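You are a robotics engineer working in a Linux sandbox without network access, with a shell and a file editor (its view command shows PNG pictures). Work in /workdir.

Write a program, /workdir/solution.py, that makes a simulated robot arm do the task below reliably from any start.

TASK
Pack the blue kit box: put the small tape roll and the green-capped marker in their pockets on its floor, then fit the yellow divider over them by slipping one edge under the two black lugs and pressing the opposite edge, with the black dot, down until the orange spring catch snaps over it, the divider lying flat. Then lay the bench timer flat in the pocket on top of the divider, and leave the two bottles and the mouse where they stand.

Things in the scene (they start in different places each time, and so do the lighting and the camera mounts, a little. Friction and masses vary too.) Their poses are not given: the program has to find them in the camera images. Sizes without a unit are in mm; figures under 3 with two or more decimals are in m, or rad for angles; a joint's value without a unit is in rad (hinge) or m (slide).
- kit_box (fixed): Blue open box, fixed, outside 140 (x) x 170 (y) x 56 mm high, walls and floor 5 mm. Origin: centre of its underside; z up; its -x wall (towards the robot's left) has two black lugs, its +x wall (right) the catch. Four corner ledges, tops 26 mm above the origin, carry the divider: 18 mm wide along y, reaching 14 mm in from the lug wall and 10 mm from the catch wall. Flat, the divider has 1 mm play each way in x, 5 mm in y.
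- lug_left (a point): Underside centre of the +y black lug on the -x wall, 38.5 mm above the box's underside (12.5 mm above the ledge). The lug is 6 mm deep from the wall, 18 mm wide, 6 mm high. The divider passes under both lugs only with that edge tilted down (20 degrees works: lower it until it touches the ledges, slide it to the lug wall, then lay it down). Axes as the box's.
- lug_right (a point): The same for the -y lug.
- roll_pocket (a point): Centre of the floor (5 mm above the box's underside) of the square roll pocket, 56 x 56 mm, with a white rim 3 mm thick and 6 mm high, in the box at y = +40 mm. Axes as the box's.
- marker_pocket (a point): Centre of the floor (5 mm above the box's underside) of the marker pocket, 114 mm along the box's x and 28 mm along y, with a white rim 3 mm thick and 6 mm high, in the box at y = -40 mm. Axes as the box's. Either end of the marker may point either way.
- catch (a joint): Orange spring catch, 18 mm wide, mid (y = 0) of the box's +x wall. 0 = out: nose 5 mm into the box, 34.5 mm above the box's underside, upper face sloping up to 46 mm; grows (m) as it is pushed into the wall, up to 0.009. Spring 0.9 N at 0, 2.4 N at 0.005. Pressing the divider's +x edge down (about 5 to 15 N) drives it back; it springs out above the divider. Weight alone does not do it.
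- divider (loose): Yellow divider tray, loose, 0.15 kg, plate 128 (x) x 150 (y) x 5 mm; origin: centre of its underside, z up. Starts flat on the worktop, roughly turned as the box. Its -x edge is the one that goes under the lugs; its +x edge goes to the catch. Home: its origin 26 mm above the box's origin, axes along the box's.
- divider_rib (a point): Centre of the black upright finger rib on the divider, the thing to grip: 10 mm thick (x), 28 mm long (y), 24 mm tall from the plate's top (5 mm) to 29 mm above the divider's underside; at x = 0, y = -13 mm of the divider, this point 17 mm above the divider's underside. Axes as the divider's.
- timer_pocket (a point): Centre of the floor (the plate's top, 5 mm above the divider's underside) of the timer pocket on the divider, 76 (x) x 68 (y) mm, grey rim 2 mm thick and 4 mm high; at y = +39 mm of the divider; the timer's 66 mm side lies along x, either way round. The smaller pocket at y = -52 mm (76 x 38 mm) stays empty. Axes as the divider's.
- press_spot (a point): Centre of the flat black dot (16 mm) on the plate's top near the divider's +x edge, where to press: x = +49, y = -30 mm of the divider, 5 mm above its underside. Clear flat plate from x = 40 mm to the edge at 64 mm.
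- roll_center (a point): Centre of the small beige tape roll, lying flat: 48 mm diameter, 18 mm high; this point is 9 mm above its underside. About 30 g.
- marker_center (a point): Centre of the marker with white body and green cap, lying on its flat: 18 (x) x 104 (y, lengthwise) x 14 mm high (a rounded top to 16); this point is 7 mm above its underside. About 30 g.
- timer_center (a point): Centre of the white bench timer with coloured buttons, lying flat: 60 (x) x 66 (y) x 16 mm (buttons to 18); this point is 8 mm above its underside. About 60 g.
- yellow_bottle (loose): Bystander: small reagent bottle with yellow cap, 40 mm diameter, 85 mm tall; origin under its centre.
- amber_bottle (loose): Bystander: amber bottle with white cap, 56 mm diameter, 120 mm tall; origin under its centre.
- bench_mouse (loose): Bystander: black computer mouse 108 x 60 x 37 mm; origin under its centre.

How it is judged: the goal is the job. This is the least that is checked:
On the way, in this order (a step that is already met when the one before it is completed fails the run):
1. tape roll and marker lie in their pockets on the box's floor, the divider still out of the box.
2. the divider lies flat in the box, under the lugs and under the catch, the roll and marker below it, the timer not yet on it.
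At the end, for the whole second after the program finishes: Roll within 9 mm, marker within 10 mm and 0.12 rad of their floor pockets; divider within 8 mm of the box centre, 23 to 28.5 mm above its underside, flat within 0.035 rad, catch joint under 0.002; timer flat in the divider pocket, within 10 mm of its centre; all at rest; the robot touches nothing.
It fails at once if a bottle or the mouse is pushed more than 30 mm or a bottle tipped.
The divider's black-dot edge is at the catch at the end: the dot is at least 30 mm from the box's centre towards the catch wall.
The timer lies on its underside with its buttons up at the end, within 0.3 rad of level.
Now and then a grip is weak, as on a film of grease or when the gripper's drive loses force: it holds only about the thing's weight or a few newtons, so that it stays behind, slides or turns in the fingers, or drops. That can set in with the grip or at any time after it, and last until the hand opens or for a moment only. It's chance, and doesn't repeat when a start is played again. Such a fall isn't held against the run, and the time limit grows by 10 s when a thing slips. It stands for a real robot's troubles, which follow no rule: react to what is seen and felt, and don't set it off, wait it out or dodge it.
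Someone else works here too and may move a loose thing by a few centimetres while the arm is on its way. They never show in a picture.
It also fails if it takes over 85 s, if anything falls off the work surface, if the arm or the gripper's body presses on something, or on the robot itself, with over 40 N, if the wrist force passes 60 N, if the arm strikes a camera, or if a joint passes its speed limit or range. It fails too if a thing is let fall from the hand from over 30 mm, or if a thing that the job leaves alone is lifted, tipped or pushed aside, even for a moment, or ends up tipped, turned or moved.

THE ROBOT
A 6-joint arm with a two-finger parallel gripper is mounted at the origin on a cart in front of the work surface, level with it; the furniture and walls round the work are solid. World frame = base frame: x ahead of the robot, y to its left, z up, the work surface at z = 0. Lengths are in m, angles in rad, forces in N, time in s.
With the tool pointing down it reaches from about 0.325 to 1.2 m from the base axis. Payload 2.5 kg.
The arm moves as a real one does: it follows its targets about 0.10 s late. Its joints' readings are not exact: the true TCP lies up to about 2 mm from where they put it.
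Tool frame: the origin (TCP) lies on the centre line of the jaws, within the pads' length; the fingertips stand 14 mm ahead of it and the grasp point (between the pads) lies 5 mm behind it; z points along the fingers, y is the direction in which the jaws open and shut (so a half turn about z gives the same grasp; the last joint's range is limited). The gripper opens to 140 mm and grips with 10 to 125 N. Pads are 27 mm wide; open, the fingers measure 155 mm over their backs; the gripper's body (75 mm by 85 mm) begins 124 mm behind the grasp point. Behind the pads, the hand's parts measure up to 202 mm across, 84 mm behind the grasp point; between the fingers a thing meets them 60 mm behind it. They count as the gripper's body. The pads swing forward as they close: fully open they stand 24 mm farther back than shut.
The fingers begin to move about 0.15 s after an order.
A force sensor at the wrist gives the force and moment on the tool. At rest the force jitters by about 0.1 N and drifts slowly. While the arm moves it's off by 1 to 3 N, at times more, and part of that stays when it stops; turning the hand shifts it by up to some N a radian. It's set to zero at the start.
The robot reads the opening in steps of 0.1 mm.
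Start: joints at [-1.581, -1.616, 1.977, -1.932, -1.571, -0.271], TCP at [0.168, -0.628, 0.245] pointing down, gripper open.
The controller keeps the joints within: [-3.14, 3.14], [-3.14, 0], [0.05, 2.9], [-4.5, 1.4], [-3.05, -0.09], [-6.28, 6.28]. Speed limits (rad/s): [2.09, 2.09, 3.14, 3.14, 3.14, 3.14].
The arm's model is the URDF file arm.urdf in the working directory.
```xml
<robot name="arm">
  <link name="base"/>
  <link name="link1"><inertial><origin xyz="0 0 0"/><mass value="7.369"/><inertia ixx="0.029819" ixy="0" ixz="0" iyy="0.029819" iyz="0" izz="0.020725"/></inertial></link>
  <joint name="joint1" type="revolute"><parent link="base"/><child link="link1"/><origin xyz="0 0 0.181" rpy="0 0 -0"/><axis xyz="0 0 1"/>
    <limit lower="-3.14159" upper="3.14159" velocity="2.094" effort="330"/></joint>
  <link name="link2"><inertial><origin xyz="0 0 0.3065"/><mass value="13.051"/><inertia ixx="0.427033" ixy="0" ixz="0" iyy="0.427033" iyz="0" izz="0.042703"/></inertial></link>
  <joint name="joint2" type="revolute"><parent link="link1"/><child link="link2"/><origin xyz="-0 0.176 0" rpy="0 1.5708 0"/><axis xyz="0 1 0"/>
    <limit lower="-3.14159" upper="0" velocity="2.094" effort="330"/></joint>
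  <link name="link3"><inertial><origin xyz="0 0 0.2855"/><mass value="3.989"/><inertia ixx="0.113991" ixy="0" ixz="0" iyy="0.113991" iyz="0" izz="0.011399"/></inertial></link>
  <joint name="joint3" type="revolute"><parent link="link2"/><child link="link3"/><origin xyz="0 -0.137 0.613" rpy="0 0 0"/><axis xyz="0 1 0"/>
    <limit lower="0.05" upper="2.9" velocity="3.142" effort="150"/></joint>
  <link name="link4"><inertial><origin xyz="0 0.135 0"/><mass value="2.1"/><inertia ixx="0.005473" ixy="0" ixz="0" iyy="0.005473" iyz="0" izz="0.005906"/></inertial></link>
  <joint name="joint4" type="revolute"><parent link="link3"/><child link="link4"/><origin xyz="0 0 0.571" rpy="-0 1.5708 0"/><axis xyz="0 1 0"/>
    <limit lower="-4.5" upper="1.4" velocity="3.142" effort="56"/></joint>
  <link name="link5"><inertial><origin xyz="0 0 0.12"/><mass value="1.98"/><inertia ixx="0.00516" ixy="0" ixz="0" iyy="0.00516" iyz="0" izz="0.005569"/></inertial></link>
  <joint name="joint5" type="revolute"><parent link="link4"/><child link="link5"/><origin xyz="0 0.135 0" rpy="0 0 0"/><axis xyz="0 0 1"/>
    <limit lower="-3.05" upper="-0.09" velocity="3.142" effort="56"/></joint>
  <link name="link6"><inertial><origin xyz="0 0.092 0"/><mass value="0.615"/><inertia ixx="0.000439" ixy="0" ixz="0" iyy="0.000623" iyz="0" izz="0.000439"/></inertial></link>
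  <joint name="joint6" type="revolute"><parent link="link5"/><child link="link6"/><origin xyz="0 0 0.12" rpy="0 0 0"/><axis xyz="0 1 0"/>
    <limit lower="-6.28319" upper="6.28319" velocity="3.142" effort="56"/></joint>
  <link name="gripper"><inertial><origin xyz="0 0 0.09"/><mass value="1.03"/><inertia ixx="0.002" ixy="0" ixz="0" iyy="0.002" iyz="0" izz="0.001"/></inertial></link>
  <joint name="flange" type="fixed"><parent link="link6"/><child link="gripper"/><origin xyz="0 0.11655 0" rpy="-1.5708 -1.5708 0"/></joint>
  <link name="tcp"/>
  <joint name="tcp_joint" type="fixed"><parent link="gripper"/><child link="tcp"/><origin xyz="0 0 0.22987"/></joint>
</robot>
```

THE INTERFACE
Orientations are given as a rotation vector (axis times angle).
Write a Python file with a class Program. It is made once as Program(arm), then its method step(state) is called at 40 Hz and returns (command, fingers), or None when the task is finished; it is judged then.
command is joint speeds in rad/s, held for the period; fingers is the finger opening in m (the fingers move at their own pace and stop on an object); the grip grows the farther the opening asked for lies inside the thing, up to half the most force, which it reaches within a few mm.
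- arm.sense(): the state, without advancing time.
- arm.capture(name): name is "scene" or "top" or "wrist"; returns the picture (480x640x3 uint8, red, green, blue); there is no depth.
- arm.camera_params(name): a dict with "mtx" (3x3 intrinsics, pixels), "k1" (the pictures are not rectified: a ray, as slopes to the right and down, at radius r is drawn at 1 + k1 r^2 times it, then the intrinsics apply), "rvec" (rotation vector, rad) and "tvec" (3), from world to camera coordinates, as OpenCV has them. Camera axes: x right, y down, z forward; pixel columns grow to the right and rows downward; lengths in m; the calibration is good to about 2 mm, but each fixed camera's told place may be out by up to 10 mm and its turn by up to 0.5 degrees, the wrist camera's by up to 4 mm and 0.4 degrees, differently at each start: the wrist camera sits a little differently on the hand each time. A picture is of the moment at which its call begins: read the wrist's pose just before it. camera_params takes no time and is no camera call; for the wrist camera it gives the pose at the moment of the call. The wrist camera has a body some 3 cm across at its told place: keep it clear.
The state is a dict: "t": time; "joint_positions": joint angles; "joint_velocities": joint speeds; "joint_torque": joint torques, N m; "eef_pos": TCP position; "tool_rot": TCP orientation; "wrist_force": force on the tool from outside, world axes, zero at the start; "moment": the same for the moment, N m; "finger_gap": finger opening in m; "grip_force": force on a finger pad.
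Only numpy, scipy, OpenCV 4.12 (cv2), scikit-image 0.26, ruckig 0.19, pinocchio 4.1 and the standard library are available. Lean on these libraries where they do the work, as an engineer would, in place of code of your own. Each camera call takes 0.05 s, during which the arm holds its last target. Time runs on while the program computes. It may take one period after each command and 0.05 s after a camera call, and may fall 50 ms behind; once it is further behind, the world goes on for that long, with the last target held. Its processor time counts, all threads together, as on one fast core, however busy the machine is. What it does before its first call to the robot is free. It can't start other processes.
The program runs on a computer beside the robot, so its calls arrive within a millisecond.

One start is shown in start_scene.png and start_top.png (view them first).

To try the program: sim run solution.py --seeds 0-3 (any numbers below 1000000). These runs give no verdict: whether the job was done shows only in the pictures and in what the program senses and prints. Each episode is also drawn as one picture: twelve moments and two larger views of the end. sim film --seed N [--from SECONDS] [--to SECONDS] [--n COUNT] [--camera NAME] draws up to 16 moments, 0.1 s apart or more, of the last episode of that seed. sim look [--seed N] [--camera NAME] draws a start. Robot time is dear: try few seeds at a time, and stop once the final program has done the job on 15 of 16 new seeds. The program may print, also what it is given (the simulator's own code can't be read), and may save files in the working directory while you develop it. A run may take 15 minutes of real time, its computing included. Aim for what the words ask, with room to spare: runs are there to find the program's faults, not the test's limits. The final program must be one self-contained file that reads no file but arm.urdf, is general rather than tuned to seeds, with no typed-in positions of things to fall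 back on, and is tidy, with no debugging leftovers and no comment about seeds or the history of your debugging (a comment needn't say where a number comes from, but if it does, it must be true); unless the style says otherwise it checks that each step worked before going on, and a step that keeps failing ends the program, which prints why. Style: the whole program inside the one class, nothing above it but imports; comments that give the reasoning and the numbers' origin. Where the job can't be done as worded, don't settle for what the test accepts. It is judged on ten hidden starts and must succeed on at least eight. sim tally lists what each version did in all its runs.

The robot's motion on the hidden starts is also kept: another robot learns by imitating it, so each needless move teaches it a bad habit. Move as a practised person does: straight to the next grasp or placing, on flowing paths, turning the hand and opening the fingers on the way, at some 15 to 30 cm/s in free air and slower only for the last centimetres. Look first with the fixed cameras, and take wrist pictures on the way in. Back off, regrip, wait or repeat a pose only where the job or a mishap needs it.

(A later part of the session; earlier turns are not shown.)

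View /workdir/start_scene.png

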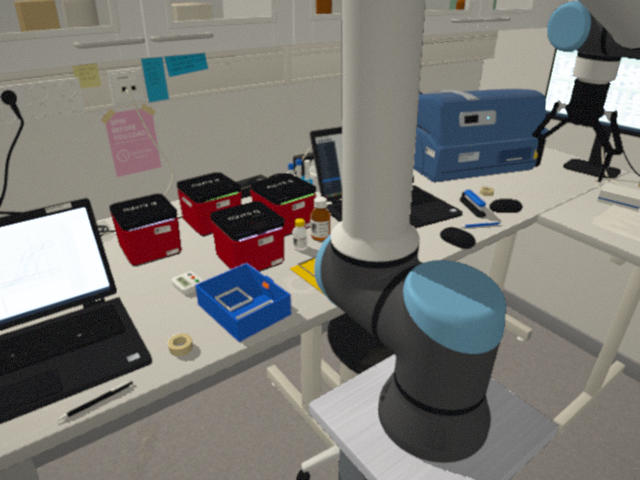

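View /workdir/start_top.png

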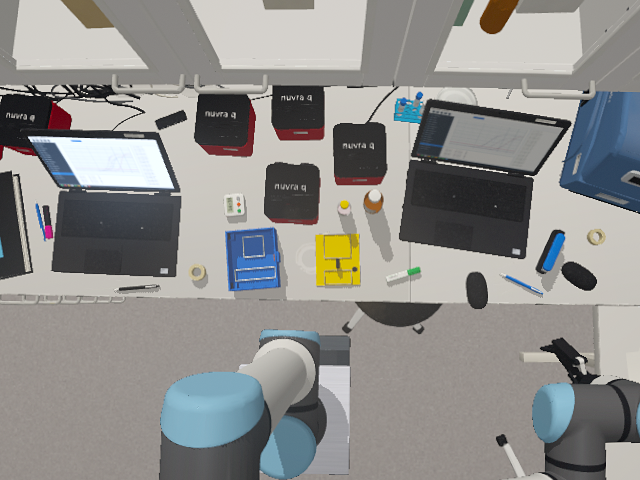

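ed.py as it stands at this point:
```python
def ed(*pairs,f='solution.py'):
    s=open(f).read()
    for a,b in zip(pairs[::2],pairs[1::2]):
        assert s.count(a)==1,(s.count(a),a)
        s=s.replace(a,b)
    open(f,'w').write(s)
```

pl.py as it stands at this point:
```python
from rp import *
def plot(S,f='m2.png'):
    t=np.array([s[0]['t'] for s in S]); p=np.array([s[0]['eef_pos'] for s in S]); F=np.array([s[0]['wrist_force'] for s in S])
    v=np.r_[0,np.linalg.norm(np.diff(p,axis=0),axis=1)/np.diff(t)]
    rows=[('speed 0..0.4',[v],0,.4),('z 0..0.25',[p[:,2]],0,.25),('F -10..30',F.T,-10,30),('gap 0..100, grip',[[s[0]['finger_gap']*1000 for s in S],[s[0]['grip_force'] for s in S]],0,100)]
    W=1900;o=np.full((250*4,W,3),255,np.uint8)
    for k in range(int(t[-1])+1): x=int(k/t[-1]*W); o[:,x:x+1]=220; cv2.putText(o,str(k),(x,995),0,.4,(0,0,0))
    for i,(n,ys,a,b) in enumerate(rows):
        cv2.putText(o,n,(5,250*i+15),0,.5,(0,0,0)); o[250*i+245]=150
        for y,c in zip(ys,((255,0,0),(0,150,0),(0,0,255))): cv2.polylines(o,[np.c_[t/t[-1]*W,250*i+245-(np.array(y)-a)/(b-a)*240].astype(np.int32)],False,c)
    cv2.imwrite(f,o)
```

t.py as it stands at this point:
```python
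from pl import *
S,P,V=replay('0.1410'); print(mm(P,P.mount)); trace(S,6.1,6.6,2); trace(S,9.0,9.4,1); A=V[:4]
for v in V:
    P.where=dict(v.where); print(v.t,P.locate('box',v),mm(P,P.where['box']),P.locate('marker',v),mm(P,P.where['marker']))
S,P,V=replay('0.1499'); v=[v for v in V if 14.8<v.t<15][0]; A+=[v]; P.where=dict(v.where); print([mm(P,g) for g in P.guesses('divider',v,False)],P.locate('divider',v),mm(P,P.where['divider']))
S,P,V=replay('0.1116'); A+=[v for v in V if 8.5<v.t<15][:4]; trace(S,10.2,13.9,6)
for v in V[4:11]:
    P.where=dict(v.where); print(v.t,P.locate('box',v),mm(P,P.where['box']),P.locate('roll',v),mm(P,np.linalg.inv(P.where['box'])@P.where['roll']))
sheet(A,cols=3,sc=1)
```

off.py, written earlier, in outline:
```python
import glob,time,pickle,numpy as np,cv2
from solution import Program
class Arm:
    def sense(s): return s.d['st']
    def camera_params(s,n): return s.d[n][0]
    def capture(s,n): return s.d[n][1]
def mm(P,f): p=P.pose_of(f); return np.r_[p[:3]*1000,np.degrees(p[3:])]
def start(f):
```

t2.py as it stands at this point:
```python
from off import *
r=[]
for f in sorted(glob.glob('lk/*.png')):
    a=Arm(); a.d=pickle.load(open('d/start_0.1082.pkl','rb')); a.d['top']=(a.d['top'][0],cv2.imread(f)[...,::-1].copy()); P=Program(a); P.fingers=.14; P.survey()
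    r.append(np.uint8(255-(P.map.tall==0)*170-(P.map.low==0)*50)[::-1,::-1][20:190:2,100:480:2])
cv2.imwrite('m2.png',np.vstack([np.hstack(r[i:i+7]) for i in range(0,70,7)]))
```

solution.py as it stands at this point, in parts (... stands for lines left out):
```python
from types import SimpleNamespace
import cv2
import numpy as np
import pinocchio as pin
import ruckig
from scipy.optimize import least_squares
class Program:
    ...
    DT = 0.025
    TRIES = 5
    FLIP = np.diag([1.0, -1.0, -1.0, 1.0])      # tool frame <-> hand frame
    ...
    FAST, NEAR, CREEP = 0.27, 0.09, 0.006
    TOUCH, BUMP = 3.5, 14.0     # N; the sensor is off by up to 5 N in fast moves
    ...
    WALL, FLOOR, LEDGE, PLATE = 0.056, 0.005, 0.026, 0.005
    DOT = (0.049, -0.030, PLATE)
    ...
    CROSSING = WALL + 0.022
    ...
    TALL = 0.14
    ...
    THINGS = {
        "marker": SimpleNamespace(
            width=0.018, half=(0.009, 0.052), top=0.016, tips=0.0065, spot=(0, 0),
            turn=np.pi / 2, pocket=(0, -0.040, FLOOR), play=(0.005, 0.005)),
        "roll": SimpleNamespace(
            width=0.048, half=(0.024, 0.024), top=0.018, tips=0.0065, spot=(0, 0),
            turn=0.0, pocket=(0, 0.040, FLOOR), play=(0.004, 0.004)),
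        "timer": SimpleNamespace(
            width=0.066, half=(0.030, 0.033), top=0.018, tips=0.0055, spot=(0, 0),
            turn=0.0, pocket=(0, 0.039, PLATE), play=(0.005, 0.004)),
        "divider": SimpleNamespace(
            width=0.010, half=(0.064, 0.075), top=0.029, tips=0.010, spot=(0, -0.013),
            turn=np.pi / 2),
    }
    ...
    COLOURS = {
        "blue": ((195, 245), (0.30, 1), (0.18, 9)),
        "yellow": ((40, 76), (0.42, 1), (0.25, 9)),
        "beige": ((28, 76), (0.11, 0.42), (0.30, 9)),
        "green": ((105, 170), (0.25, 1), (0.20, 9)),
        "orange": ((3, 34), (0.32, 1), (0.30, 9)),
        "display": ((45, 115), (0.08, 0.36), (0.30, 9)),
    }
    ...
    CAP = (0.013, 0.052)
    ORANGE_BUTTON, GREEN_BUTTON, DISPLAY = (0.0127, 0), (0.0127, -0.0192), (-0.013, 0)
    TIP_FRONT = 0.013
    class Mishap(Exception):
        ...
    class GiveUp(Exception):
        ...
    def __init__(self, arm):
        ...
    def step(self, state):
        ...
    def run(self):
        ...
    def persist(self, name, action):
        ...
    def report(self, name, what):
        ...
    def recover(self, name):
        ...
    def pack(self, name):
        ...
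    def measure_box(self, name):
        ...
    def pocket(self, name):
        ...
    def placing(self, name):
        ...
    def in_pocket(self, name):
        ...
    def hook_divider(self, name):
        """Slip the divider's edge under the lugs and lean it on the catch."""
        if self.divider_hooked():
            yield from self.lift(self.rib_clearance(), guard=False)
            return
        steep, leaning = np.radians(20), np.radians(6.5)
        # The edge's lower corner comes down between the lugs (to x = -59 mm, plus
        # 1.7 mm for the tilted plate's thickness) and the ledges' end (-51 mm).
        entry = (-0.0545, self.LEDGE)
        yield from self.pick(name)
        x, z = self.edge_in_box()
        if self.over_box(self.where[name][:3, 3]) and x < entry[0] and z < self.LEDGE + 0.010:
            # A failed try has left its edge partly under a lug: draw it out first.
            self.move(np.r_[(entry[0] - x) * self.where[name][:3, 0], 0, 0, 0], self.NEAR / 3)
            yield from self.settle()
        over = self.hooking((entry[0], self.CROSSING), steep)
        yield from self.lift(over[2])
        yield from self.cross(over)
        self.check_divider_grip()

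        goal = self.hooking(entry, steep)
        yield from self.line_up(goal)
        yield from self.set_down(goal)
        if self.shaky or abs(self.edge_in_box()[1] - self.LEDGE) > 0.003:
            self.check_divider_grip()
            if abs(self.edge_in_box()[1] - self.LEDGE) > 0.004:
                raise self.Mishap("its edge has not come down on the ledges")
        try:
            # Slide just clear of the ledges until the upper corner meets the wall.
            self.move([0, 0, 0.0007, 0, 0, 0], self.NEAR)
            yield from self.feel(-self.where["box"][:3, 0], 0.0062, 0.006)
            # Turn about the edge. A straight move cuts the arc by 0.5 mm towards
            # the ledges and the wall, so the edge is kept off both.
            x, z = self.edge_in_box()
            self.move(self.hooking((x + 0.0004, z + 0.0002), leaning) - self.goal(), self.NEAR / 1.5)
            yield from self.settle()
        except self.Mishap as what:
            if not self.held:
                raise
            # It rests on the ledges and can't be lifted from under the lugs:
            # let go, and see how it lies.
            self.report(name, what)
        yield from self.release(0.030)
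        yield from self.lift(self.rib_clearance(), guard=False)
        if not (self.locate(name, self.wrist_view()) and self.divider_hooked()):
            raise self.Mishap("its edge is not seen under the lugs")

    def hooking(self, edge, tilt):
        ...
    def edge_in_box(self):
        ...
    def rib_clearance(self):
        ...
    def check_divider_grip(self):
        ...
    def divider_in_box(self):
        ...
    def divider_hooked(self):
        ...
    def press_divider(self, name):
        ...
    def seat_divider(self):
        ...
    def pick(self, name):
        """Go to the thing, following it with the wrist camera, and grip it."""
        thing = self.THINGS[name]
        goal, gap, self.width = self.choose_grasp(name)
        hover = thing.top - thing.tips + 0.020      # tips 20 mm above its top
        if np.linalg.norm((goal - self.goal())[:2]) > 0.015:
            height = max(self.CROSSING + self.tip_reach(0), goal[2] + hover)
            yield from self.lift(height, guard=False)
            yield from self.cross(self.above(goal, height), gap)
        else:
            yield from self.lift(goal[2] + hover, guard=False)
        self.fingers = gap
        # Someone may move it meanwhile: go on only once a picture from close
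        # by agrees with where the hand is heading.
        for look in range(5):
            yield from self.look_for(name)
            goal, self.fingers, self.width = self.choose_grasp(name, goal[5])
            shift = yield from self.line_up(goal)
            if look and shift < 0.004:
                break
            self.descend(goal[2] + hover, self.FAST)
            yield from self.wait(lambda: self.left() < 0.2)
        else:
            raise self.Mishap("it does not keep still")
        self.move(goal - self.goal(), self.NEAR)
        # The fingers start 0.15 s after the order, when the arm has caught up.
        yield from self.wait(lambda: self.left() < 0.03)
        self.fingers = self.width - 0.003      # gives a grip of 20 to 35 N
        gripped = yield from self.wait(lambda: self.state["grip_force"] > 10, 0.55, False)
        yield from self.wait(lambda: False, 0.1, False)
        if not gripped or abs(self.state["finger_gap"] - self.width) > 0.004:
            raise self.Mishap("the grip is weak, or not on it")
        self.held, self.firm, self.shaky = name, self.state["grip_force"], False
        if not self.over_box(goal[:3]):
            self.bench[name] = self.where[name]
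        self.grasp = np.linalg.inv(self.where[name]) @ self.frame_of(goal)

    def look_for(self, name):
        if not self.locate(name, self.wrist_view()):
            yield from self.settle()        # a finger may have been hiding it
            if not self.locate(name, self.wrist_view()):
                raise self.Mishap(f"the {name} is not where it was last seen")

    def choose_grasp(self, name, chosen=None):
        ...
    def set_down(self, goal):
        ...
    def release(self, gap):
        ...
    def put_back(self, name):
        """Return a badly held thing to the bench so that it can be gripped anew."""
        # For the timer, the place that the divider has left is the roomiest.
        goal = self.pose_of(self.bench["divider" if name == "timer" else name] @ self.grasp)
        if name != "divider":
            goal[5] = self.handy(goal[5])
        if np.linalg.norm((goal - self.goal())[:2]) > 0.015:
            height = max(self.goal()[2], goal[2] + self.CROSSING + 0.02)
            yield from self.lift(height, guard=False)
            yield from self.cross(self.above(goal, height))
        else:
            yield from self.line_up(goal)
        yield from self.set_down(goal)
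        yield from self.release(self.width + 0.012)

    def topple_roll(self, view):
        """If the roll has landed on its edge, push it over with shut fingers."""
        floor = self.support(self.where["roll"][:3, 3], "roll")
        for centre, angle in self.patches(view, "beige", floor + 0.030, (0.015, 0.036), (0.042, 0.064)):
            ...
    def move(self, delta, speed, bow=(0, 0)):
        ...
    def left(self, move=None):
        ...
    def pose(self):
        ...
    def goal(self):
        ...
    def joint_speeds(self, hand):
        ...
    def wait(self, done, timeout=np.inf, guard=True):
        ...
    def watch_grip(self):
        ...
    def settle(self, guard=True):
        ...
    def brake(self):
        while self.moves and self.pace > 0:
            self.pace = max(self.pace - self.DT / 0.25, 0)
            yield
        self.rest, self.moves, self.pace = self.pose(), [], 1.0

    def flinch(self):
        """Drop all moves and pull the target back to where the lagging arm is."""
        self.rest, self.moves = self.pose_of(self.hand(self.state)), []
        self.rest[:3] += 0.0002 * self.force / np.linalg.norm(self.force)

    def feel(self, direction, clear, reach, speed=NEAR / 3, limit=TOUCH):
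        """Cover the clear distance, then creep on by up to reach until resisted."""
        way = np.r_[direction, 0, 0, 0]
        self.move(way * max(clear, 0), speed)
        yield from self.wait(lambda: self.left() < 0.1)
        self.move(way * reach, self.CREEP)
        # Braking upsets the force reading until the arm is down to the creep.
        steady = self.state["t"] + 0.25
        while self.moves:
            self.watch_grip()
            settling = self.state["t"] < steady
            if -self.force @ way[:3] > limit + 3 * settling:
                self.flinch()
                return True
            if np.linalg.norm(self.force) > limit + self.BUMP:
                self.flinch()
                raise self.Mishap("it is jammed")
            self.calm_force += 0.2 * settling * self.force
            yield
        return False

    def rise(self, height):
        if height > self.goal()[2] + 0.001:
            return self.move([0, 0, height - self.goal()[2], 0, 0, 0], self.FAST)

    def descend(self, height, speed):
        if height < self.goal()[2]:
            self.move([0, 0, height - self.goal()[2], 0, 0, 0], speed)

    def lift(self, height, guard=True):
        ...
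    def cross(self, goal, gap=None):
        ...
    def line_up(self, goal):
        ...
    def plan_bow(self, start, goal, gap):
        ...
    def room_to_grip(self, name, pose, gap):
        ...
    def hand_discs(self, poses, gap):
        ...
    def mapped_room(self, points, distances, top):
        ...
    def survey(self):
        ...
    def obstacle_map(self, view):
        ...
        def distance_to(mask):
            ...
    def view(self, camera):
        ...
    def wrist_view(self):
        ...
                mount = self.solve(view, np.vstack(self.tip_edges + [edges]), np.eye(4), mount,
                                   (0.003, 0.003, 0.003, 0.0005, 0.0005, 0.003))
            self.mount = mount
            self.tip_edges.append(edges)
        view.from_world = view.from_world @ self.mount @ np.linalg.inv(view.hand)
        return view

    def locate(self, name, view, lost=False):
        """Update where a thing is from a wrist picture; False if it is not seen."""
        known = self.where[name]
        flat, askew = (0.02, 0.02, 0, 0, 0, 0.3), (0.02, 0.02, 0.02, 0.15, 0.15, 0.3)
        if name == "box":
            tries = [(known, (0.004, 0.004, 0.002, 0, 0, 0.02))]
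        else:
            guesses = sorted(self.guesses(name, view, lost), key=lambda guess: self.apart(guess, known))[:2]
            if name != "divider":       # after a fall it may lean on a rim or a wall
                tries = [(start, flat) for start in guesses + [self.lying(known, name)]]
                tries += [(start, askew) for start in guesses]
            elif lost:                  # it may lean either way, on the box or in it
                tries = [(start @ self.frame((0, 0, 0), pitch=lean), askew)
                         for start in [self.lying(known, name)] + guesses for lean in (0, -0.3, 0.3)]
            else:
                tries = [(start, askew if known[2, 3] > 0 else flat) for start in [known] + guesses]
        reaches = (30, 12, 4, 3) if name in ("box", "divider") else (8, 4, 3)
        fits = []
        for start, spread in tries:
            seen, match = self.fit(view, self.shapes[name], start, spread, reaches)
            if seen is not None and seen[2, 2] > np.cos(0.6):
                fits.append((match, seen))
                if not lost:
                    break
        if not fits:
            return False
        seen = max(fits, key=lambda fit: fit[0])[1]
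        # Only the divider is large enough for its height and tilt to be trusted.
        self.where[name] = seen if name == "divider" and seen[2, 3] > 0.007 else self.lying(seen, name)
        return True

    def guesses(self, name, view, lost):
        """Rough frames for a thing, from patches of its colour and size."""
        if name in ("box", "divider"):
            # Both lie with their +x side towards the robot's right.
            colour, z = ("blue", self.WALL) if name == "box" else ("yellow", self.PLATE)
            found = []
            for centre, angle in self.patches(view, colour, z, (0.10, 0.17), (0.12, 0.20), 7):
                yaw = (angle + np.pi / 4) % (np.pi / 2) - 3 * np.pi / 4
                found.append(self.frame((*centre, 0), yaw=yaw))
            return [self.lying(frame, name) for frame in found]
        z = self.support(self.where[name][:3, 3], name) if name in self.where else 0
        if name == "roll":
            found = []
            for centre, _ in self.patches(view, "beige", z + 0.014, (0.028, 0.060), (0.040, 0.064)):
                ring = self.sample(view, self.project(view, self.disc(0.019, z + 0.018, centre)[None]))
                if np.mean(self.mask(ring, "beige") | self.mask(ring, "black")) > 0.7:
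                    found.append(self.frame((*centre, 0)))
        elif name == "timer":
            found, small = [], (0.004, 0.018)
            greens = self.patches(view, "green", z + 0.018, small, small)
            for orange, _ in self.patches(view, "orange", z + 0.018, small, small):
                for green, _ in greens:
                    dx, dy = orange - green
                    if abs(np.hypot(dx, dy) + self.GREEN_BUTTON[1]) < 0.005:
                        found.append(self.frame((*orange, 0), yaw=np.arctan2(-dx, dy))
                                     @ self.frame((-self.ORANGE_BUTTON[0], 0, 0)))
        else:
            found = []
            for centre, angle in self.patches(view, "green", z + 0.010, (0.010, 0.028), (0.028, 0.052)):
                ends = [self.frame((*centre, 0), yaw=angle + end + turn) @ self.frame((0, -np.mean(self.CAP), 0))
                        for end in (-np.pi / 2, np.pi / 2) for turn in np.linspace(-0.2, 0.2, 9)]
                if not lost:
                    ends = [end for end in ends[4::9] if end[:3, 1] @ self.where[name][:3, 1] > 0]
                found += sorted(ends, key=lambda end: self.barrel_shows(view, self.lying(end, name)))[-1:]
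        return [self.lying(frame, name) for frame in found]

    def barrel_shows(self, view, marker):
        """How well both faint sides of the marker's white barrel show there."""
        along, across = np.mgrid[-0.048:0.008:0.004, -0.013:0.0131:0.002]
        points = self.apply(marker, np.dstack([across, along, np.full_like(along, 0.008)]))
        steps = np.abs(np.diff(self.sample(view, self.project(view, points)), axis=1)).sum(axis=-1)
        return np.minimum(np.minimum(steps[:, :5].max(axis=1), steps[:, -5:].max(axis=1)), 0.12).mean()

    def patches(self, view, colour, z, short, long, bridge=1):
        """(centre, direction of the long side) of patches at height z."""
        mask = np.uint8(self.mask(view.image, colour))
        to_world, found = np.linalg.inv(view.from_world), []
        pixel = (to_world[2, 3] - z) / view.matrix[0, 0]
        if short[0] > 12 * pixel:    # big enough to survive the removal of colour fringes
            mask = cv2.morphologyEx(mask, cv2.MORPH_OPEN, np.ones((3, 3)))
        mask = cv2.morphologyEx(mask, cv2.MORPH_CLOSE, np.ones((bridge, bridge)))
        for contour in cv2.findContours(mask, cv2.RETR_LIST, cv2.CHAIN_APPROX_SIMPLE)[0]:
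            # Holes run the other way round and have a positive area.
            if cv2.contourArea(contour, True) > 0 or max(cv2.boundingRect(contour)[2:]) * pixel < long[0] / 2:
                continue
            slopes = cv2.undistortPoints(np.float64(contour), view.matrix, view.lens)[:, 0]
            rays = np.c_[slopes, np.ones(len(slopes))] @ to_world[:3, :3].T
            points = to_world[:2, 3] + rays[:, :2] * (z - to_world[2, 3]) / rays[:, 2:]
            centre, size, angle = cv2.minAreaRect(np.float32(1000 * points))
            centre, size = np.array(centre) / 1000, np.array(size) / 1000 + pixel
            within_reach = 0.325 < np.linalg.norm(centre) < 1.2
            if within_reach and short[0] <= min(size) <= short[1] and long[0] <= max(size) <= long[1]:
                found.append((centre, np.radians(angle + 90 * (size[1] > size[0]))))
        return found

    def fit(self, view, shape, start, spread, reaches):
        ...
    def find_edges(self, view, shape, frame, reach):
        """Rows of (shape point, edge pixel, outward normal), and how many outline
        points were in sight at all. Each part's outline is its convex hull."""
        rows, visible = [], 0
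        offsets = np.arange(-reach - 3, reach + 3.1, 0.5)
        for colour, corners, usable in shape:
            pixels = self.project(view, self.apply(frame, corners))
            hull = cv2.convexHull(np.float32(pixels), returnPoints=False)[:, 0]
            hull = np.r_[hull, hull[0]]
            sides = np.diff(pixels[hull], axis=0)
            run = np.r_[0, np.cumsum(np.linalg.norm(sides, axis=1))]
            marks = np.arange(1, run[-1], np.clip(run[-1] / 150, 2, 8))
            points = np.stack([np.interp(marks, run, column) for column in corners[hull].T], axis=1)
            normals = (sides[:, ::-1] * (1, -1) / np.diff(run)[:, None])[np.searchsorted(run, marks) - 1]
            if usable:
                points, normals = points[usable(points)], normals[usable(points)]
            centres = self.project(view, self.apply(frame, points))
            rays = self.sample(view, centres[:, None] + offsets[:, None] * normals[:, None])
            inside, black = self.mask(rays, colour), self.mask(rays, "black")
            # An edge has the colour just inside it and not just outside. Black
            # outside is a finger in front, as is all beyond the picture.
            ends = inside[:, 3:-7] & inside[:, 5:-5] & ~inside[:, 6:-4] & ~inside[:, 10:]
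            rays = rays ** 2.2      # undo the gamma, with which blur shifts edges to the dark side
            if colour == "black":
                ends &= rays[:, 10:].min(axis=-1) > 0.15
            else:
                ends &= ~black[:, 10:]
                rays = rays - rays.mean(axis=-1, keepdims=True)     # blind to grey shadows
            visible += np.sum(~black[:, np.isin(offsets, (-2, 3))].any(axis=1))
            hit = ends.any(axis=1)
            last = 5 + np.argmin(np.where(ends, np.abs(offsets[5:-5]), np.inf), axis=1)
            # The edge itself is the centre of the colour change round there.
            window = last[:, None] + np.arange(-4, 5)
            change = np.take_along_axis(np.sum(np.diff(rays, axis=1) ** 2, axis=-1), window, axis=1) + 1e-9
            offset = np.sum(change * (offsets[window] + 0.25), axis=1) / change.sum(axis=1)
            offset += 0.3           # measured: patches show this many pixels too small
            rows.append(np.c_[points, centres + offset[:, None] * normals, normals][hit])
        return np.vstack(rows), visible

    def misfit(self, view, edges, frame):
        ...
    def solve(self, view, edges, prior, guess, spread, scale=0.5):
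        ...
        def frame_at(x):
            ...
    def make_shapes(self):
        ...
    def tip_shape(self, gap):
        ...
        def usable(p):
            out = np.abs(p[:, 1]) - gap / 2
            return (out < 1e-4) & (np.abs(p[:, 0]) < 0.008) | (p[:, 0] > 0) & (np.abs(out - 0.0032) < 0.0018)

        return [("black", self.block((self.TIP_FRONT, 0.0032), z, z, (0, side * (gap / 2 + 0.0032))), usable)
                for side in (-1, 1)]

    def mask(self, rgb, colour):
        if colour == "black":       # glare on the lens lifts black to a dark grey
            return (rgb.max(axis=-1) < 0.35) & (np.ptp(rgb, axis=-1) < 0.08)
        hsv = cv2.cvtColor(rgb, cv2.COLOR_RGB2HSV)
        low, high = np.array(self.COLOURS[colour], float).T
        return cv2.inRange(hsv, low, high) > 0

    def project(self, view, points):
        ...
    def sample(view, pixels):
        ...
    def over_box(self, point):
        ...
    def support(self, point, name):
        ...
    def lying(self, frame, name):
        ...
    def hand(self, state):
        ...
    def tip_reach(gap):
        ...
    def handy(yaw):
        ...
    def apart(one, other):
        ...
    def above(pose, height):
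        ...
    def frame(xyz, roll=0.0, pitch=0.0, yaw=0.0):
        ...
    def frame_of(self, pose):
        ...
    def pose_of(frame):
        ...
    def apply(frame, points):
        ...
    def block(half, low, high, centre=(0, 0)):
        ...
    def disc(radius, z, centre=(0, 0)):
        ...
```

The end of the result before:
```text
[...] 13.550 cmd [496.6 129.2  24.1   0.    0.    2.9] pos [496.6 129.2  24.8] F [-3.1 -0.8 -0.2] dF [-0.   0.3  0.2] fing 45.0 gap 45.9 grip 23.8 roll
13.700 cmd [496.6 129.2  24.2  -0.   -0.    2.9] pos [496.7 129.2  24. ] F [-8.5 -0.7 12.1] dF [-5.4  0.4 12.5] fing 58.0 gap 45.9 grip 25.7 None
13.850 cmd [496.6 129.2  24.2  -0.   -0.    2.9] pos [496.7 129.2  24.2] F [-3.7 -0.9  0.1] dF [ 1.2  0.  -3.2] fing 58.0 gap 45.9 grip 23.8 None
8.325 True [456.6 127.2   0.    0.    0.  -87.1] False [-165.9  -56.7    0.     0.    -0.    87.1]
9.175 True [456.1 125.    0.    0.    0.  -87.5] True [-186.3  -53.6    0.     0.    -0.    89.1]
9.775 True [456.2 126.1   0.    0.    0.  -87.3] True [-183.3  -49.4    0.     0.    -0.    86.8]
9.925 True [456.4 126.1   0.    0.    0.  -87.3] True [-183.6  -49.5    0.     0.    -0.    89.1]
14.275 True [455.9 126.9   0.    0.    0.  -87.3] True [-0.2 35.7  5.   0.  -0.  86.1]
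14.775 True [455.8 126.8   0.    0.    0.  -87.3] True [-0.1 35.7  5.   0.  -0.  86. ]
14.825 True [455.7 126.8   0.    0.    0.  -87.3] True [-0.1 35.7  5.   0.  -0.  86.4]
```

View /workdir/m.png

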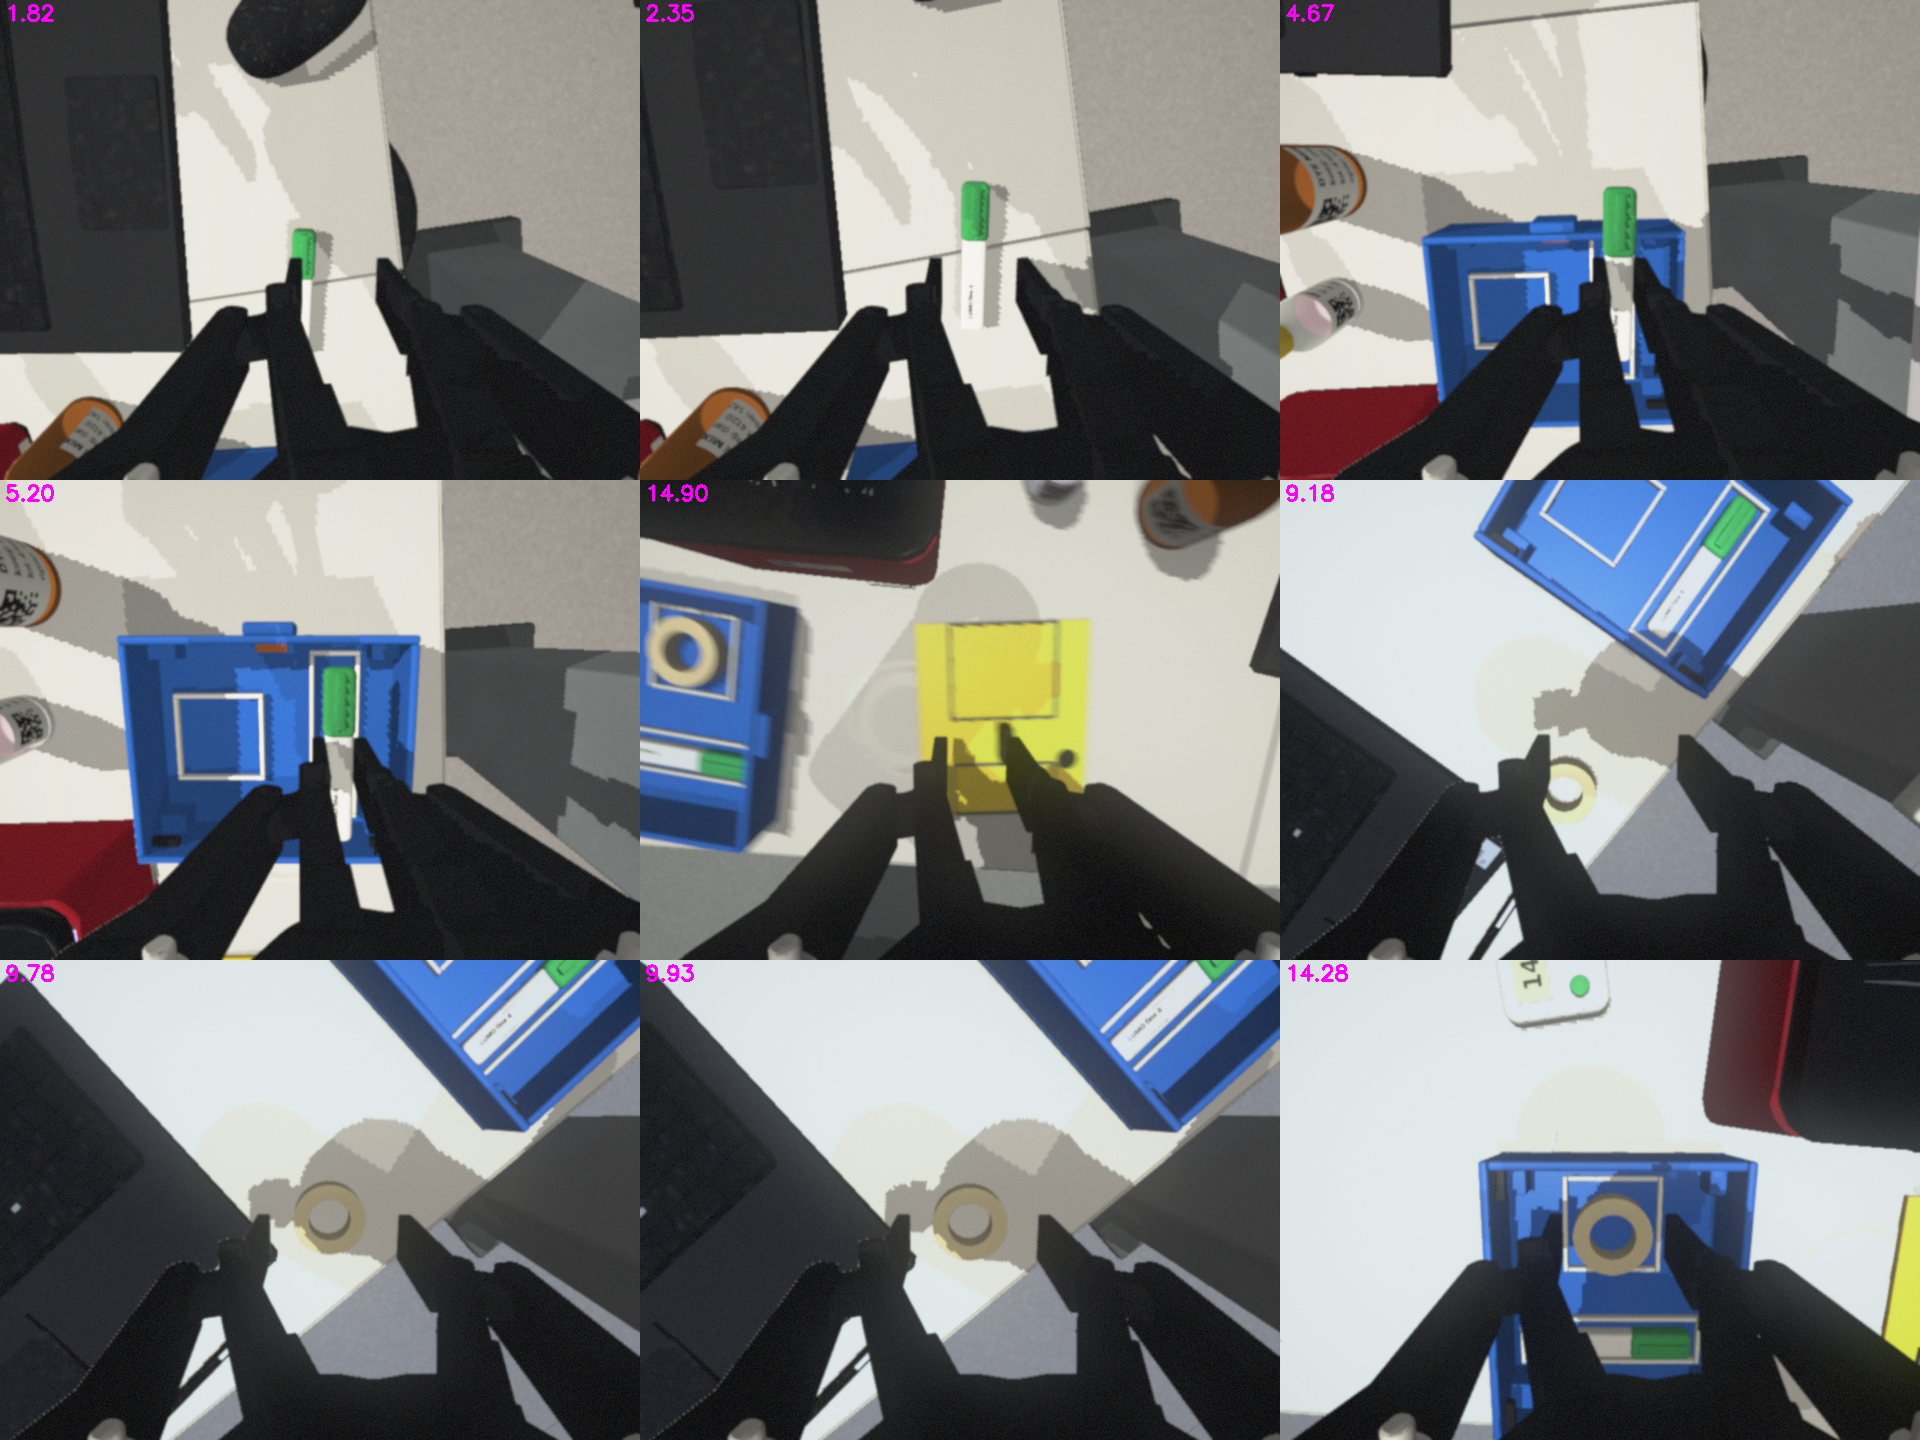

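```bash
cd /workdir; python3 - <<'E'
from ed import ed
s=open('solution.py').read()
def between(a,b): i=s.index(a); return s[i:s.index(b,i)]
ed(between('    def feel(','    def rise('),
'''    def feel(self, direction, clear, reach, speed=NEAR / 3, limit=TOUCH):
        """Cover the distance expected to be clear, then creep on by up to reach.
        Stops wherever it is resisted, and tells whether it was."""
        way = np.r_[direction, 0, 0, 0]
        self.move(way * max(clear, 0), speed)
        creep_at = self.state["t"] + max(self.left() - 0.1, 0)
        while self.moves or reach:
            self.watch_grip()
            if reach and self.state["t"] >= creep_at:
                self.move(way * reach, self.CREEP)
                reach = 0
            # Braking upsets the force reading until the arm is down to the creep.
            settling = self.state["t"] < creep_at + 0.25
            if -self.force @ way[:3] > limit + 3 * settling:
                self.flinch()
                return True
            if np.linalg.norm(self.force) > limit + self.BUMP:
                self.flinch()
                raise self.Mishap("it is jammed")
            self.calm_force += 0.15 * settling * self.force
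            yield
        return False

''',
'''        self.rest, self.moves, self.pace = self.pose(), [], 1.0
''','''        self.rest, self.moves, self.pace = self.pose(), [], 1.0
        yield from self.settle(guard=False)
''',
'''        yield from self.set_down(goal)
        yield from self.release(self.width + 0.012)
''','''        try:
            yield from self.set_down(goal)
        except self.Mishap:
            # Hanging low in the fingers, it meets the bench early: that will do.
            if not self.held or self.pose()[2] > goal[2] + 0.025:
                raise
        yield from self.release(self.width + 0.012)
''',
'''            yield from self.look_for(name)
''','''            yield from self.look_for(name, rough=look == 0)
''',
'''    def look_for(self, name):
        if not self.locate(name, self.wrist_view()):''','''    def look_for(self, name, rough=False):
        if not self.locate(name, self.wrist_view(), rough=rough):''',
between('    def locate(','        known = self'),'''    def locate(self, name, view, lost=False, rough=False):
        """Update where a thing is from a wrist picture; False if it is not seen.
        lost: it may lie any way round. rough: a blurred patch of its colour will do."""
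''',
'''        if not fits:
            return False
''','''        if not fits and rough and guesses:
            fits = [(0, guesses[0])]
        if not fits:
            return False
''',
between('            found = []\n            for centre, _ in self.patches(view, "beige"','        elif name == "timer":'),
'''            found = []
            for pale in (0, 0.18, 0.25):        # a shadow under warm light is pale beige too
                for centre, _ in self.patches(view, "beige", z + 0.014, (0.028, 0.060), (0.040, 0.064), pale=pale):
                    ring = self.sample(view, self.project(view, self.disc(0.019, z + 0.018, centre)[None]))
                    if np.mean(self.mask(ring, "beige", pale) | self.mask(ring, "black")) > 0.7:
                        found.append(self.frame((*centre, 0)))
                if any(self.apart(frame, self.where.get("roll", self.where["box"])) < 0.5 for frame in found):
                    break
''',
'bridge=1):','bridge=1, pale=0):','np.uint8(self.mask(view.image, colour))','np.uint8(self.mask(view.image, colour, pale))',
'''    def mask(self, rgb, colour):
''','''    def mask(self, rgb, colour, pale=0):
        """Which pixels have the colour, and a saturation of at least pale."""
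''',
'''        return cv2.inRange(hsv, low, high) > 0
''','''        return (cv2.inRange(hsv, low, high) > 0) & (hsv[..., 1] >= pale)
''',
'''            # An edge has the colour just''','''            if colour in ("beige", "display"):      # tell them from tinted shadows by contrast
                deepest = np.max(inside * cv2.cvtColor(rays, cv2.COLOR_RGB2HSV)[..., 1], axis=1, keepdims=True)
                inside = self.mask(rays, colour, 0.62 * deepest)
            # An edge has the colour just''')
ed("def locate(s,name,view,lost=False):\n        r=super().locate(name,view,lost)","def locate(s,name,view,lost=False,rough=False):\n        r=super().locate(name,view,lost,rough)",f='wrap.txt')
E
cat > t.py <<'E'
from pl import *
# roll/timer approach pictures from every logged run: fit quality and agreement between looks
for f in sorted(glob.glob('d/run_*')):
    k=f[6:12]
    try: S,P,V=replay(k)
    except Exception as e: print(k,'skip',repr(e)); continue
    out=[]
    for n in ('roll','timer'):
        t=[s[0]['t'] for s in S if s[3]==n]
        if not t: continue
        for v in [v for v in V if v.t<t[0]][-2:]:
            P.where=dict(v.where); g=len(P.guesses(n,v,False)); t0=time.process_time(); r=P.locate(n,v); t0=time.process_time()-t0; e,vis=P.find_edges(v,P.shapes[n],P.where[n],3); m=abs(P.misfit(v,e,P.where[n]))
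            out.append(f"{n[0]} {g}{'T' if r else 'F'} {mm(P,P.where[n])[:2]} {np.sum(m<1)}/{vis} {t0*1000:.0f}ms")
    print(k,*out,sep=' | ')
E
python3 t.py; python3 - <<'E'
from off import *
n=0
for f in sorted(glob.glob('lk/*.png')):
    a=Arm(); a.d=pickle.load(open('d/start_0.1082.pkl','rb')); a.d['top']=(a.d['top'][0],cv2.imread(f)[...,::-1].copy()); P=Program(a); P.fingers=.14; P.survey(); n+= 0.14<P.where['roll'][1,3]<.33
print(n)
E
```

```text
0.0896 | r 1T [401.2 248.5] 104/104 15ms | r 1T [401.1 248.4] 115/115 14ms | t 1T [609.5 194. ] 127/132 17ms | t 1T [609.5 194.2] 141/145 16ms
0.0910 | r 1T [642.8 183.6] 70/91 15ms | r 1T [642.6 183.2] 98/114 16ms | t 1T [416.8 282.9] 126/130 19ms | t 1T [416.7 283. ] 139/146 17ms
0.0914 | r 1T [631.7 193.1] 77/84 14ms | r 1T [631.9 193.3] 114/114 14ms | t 1T [399.5 275.6] 124/129 17ms | t 1T [399.5 275.7] 145/147 17ms
0.0916 | r 1T [409. 285.] 103/104 11ms | r 1T [408.7 285.3] 114/114 12ms | t 1T [634.1 198.9] 98/111 16ms | t 1T [634.  198.9] 135/145 17ms
0.0942 | r 1T [652.7 174.4] 65/95 15ms | r 1T [651.5 174.1] 61/114 14ms | t 1T [410.8 281.1] 124/130 17ms | t 1T [410.8 280.2] 140/147 19ms
0.0953 | r 1T [414.8 271.1] 103/104 14ms | r 1T [414.6 272. ] 87/115 14ms | t 1T [616.5 193. ] 77/109 18ms | t 1T [616.5 193.6] 88/147 18ms
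0.0973 | r 1T [617.6 169.8] 75/105 16ms | r 1T [616.5 169.4] 63/115 17ms | t 1T [405.3 279.6] 116/130 19ms | t 1T [405.1 278.7] 131/148 19ms
0.1006 | r 1T [646.2 177.4] 65/93 16ms | r 1T [645.5 177.2] 83/113 14ms | t 1T [408.1 287.3] 125/130 16ms | t 1T [408.1 287.4] 139/146 16ms
0.1028 | r 1T [417.9 283.7] 71/86 15ms | r 1T [418.  282.8] 82/114 17ms | t 1T [626.7 190.1] 95/107 18ms | t 1T [626.7 190.5] 132/144 21ms
0.1082 | r 1T [383.7 298.9] 105/105 14ms | r 1T [383.8 298.7] 115/115 13ms | t 1T [633.7 191. ] 113/117 17ms | t 1T [633.7 191.1] 133/141 18ms
0.1091 | r 1T [415.3 289. ] 82/103 16ms | r 1T [415.3 288.8] 96/114 16ms | t 1T [631.9 188.3] 114/114 20ms | t 1T [631.2 188.2] 143/147 20ms
0.1095 | r 1T [631.5 207.7] 98/108 16ms | r 1T [630.4 207.5] 87/114 18ms | t 1T [397.5 281.6] 127/131 21ms | t 1T [397.5 281.5] 144/147 17ms
0.1116 | r 1T [393.3 310. ] 107/114 19ms | r 1T [393.6 309.9] 101/120 18ms | t 1T [648.7 172.4] 124/128 21ms | t 1T [648.7 172.7] 141/147 22ms
0.1142 | r 1T [628.2 196.3] 82/105 16ms | r 1T [626.7 195.5] 91/113 16ms | t 1T [410.1 278.5] 112/130 18ms | t 1T [410.1 276.4] 141/146 18ms
0.1150 | r 1T [638.1 176.1] 86/92 17ms | r 1T [637.5 175.9] 96/113 15ms | t 1T [418.5 285.8] 126/127 17ms | t 1T [418.4 285.8] 133/141 18ms
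0.1249 | r 1T [414.6 270.7] 85/86 15ms | r 1T [414.6 270. ] 97/115 15ms | t 1T [646.5 177.8] 113/117 18ms | t 1T [646.5 177.8] 140/144 19ms
0.1283 | r 1T [404.4 276.6] 76/87 16ms | r 1T [404.6 275.8] 108/114 15ms | t 1T [640.  189.1] 110/116 17ms | t 1T [640.2 189.1] 137/145 18ms
0.1346 | r 1T [613.2 197.6] 76/96 15ms | r 1T [612.6 197. ] 80/115 14ms | t 1T [397.4 270.5] 128/131 17ms | t 1T [397.6 270.4] 142/144 15ms
0.1355 | r 1T [620.3 177.8] 46/89 14ms | r 1T [619.7 177.3] 58/114 15ms | t 1T [401.6 273.3] 102/127 16ms | t 1T [401.8 272.7] 104/147 18ms
0.1410
0.1499 | r 1T [398.  293.1] 35/103 14ms | r 1T [398.8 290. ] 75/114 17ms | t 1T [627.4 192.7] 133/147 20ms | t 1T [627.3 192.9] 122/154 22ms
70
```

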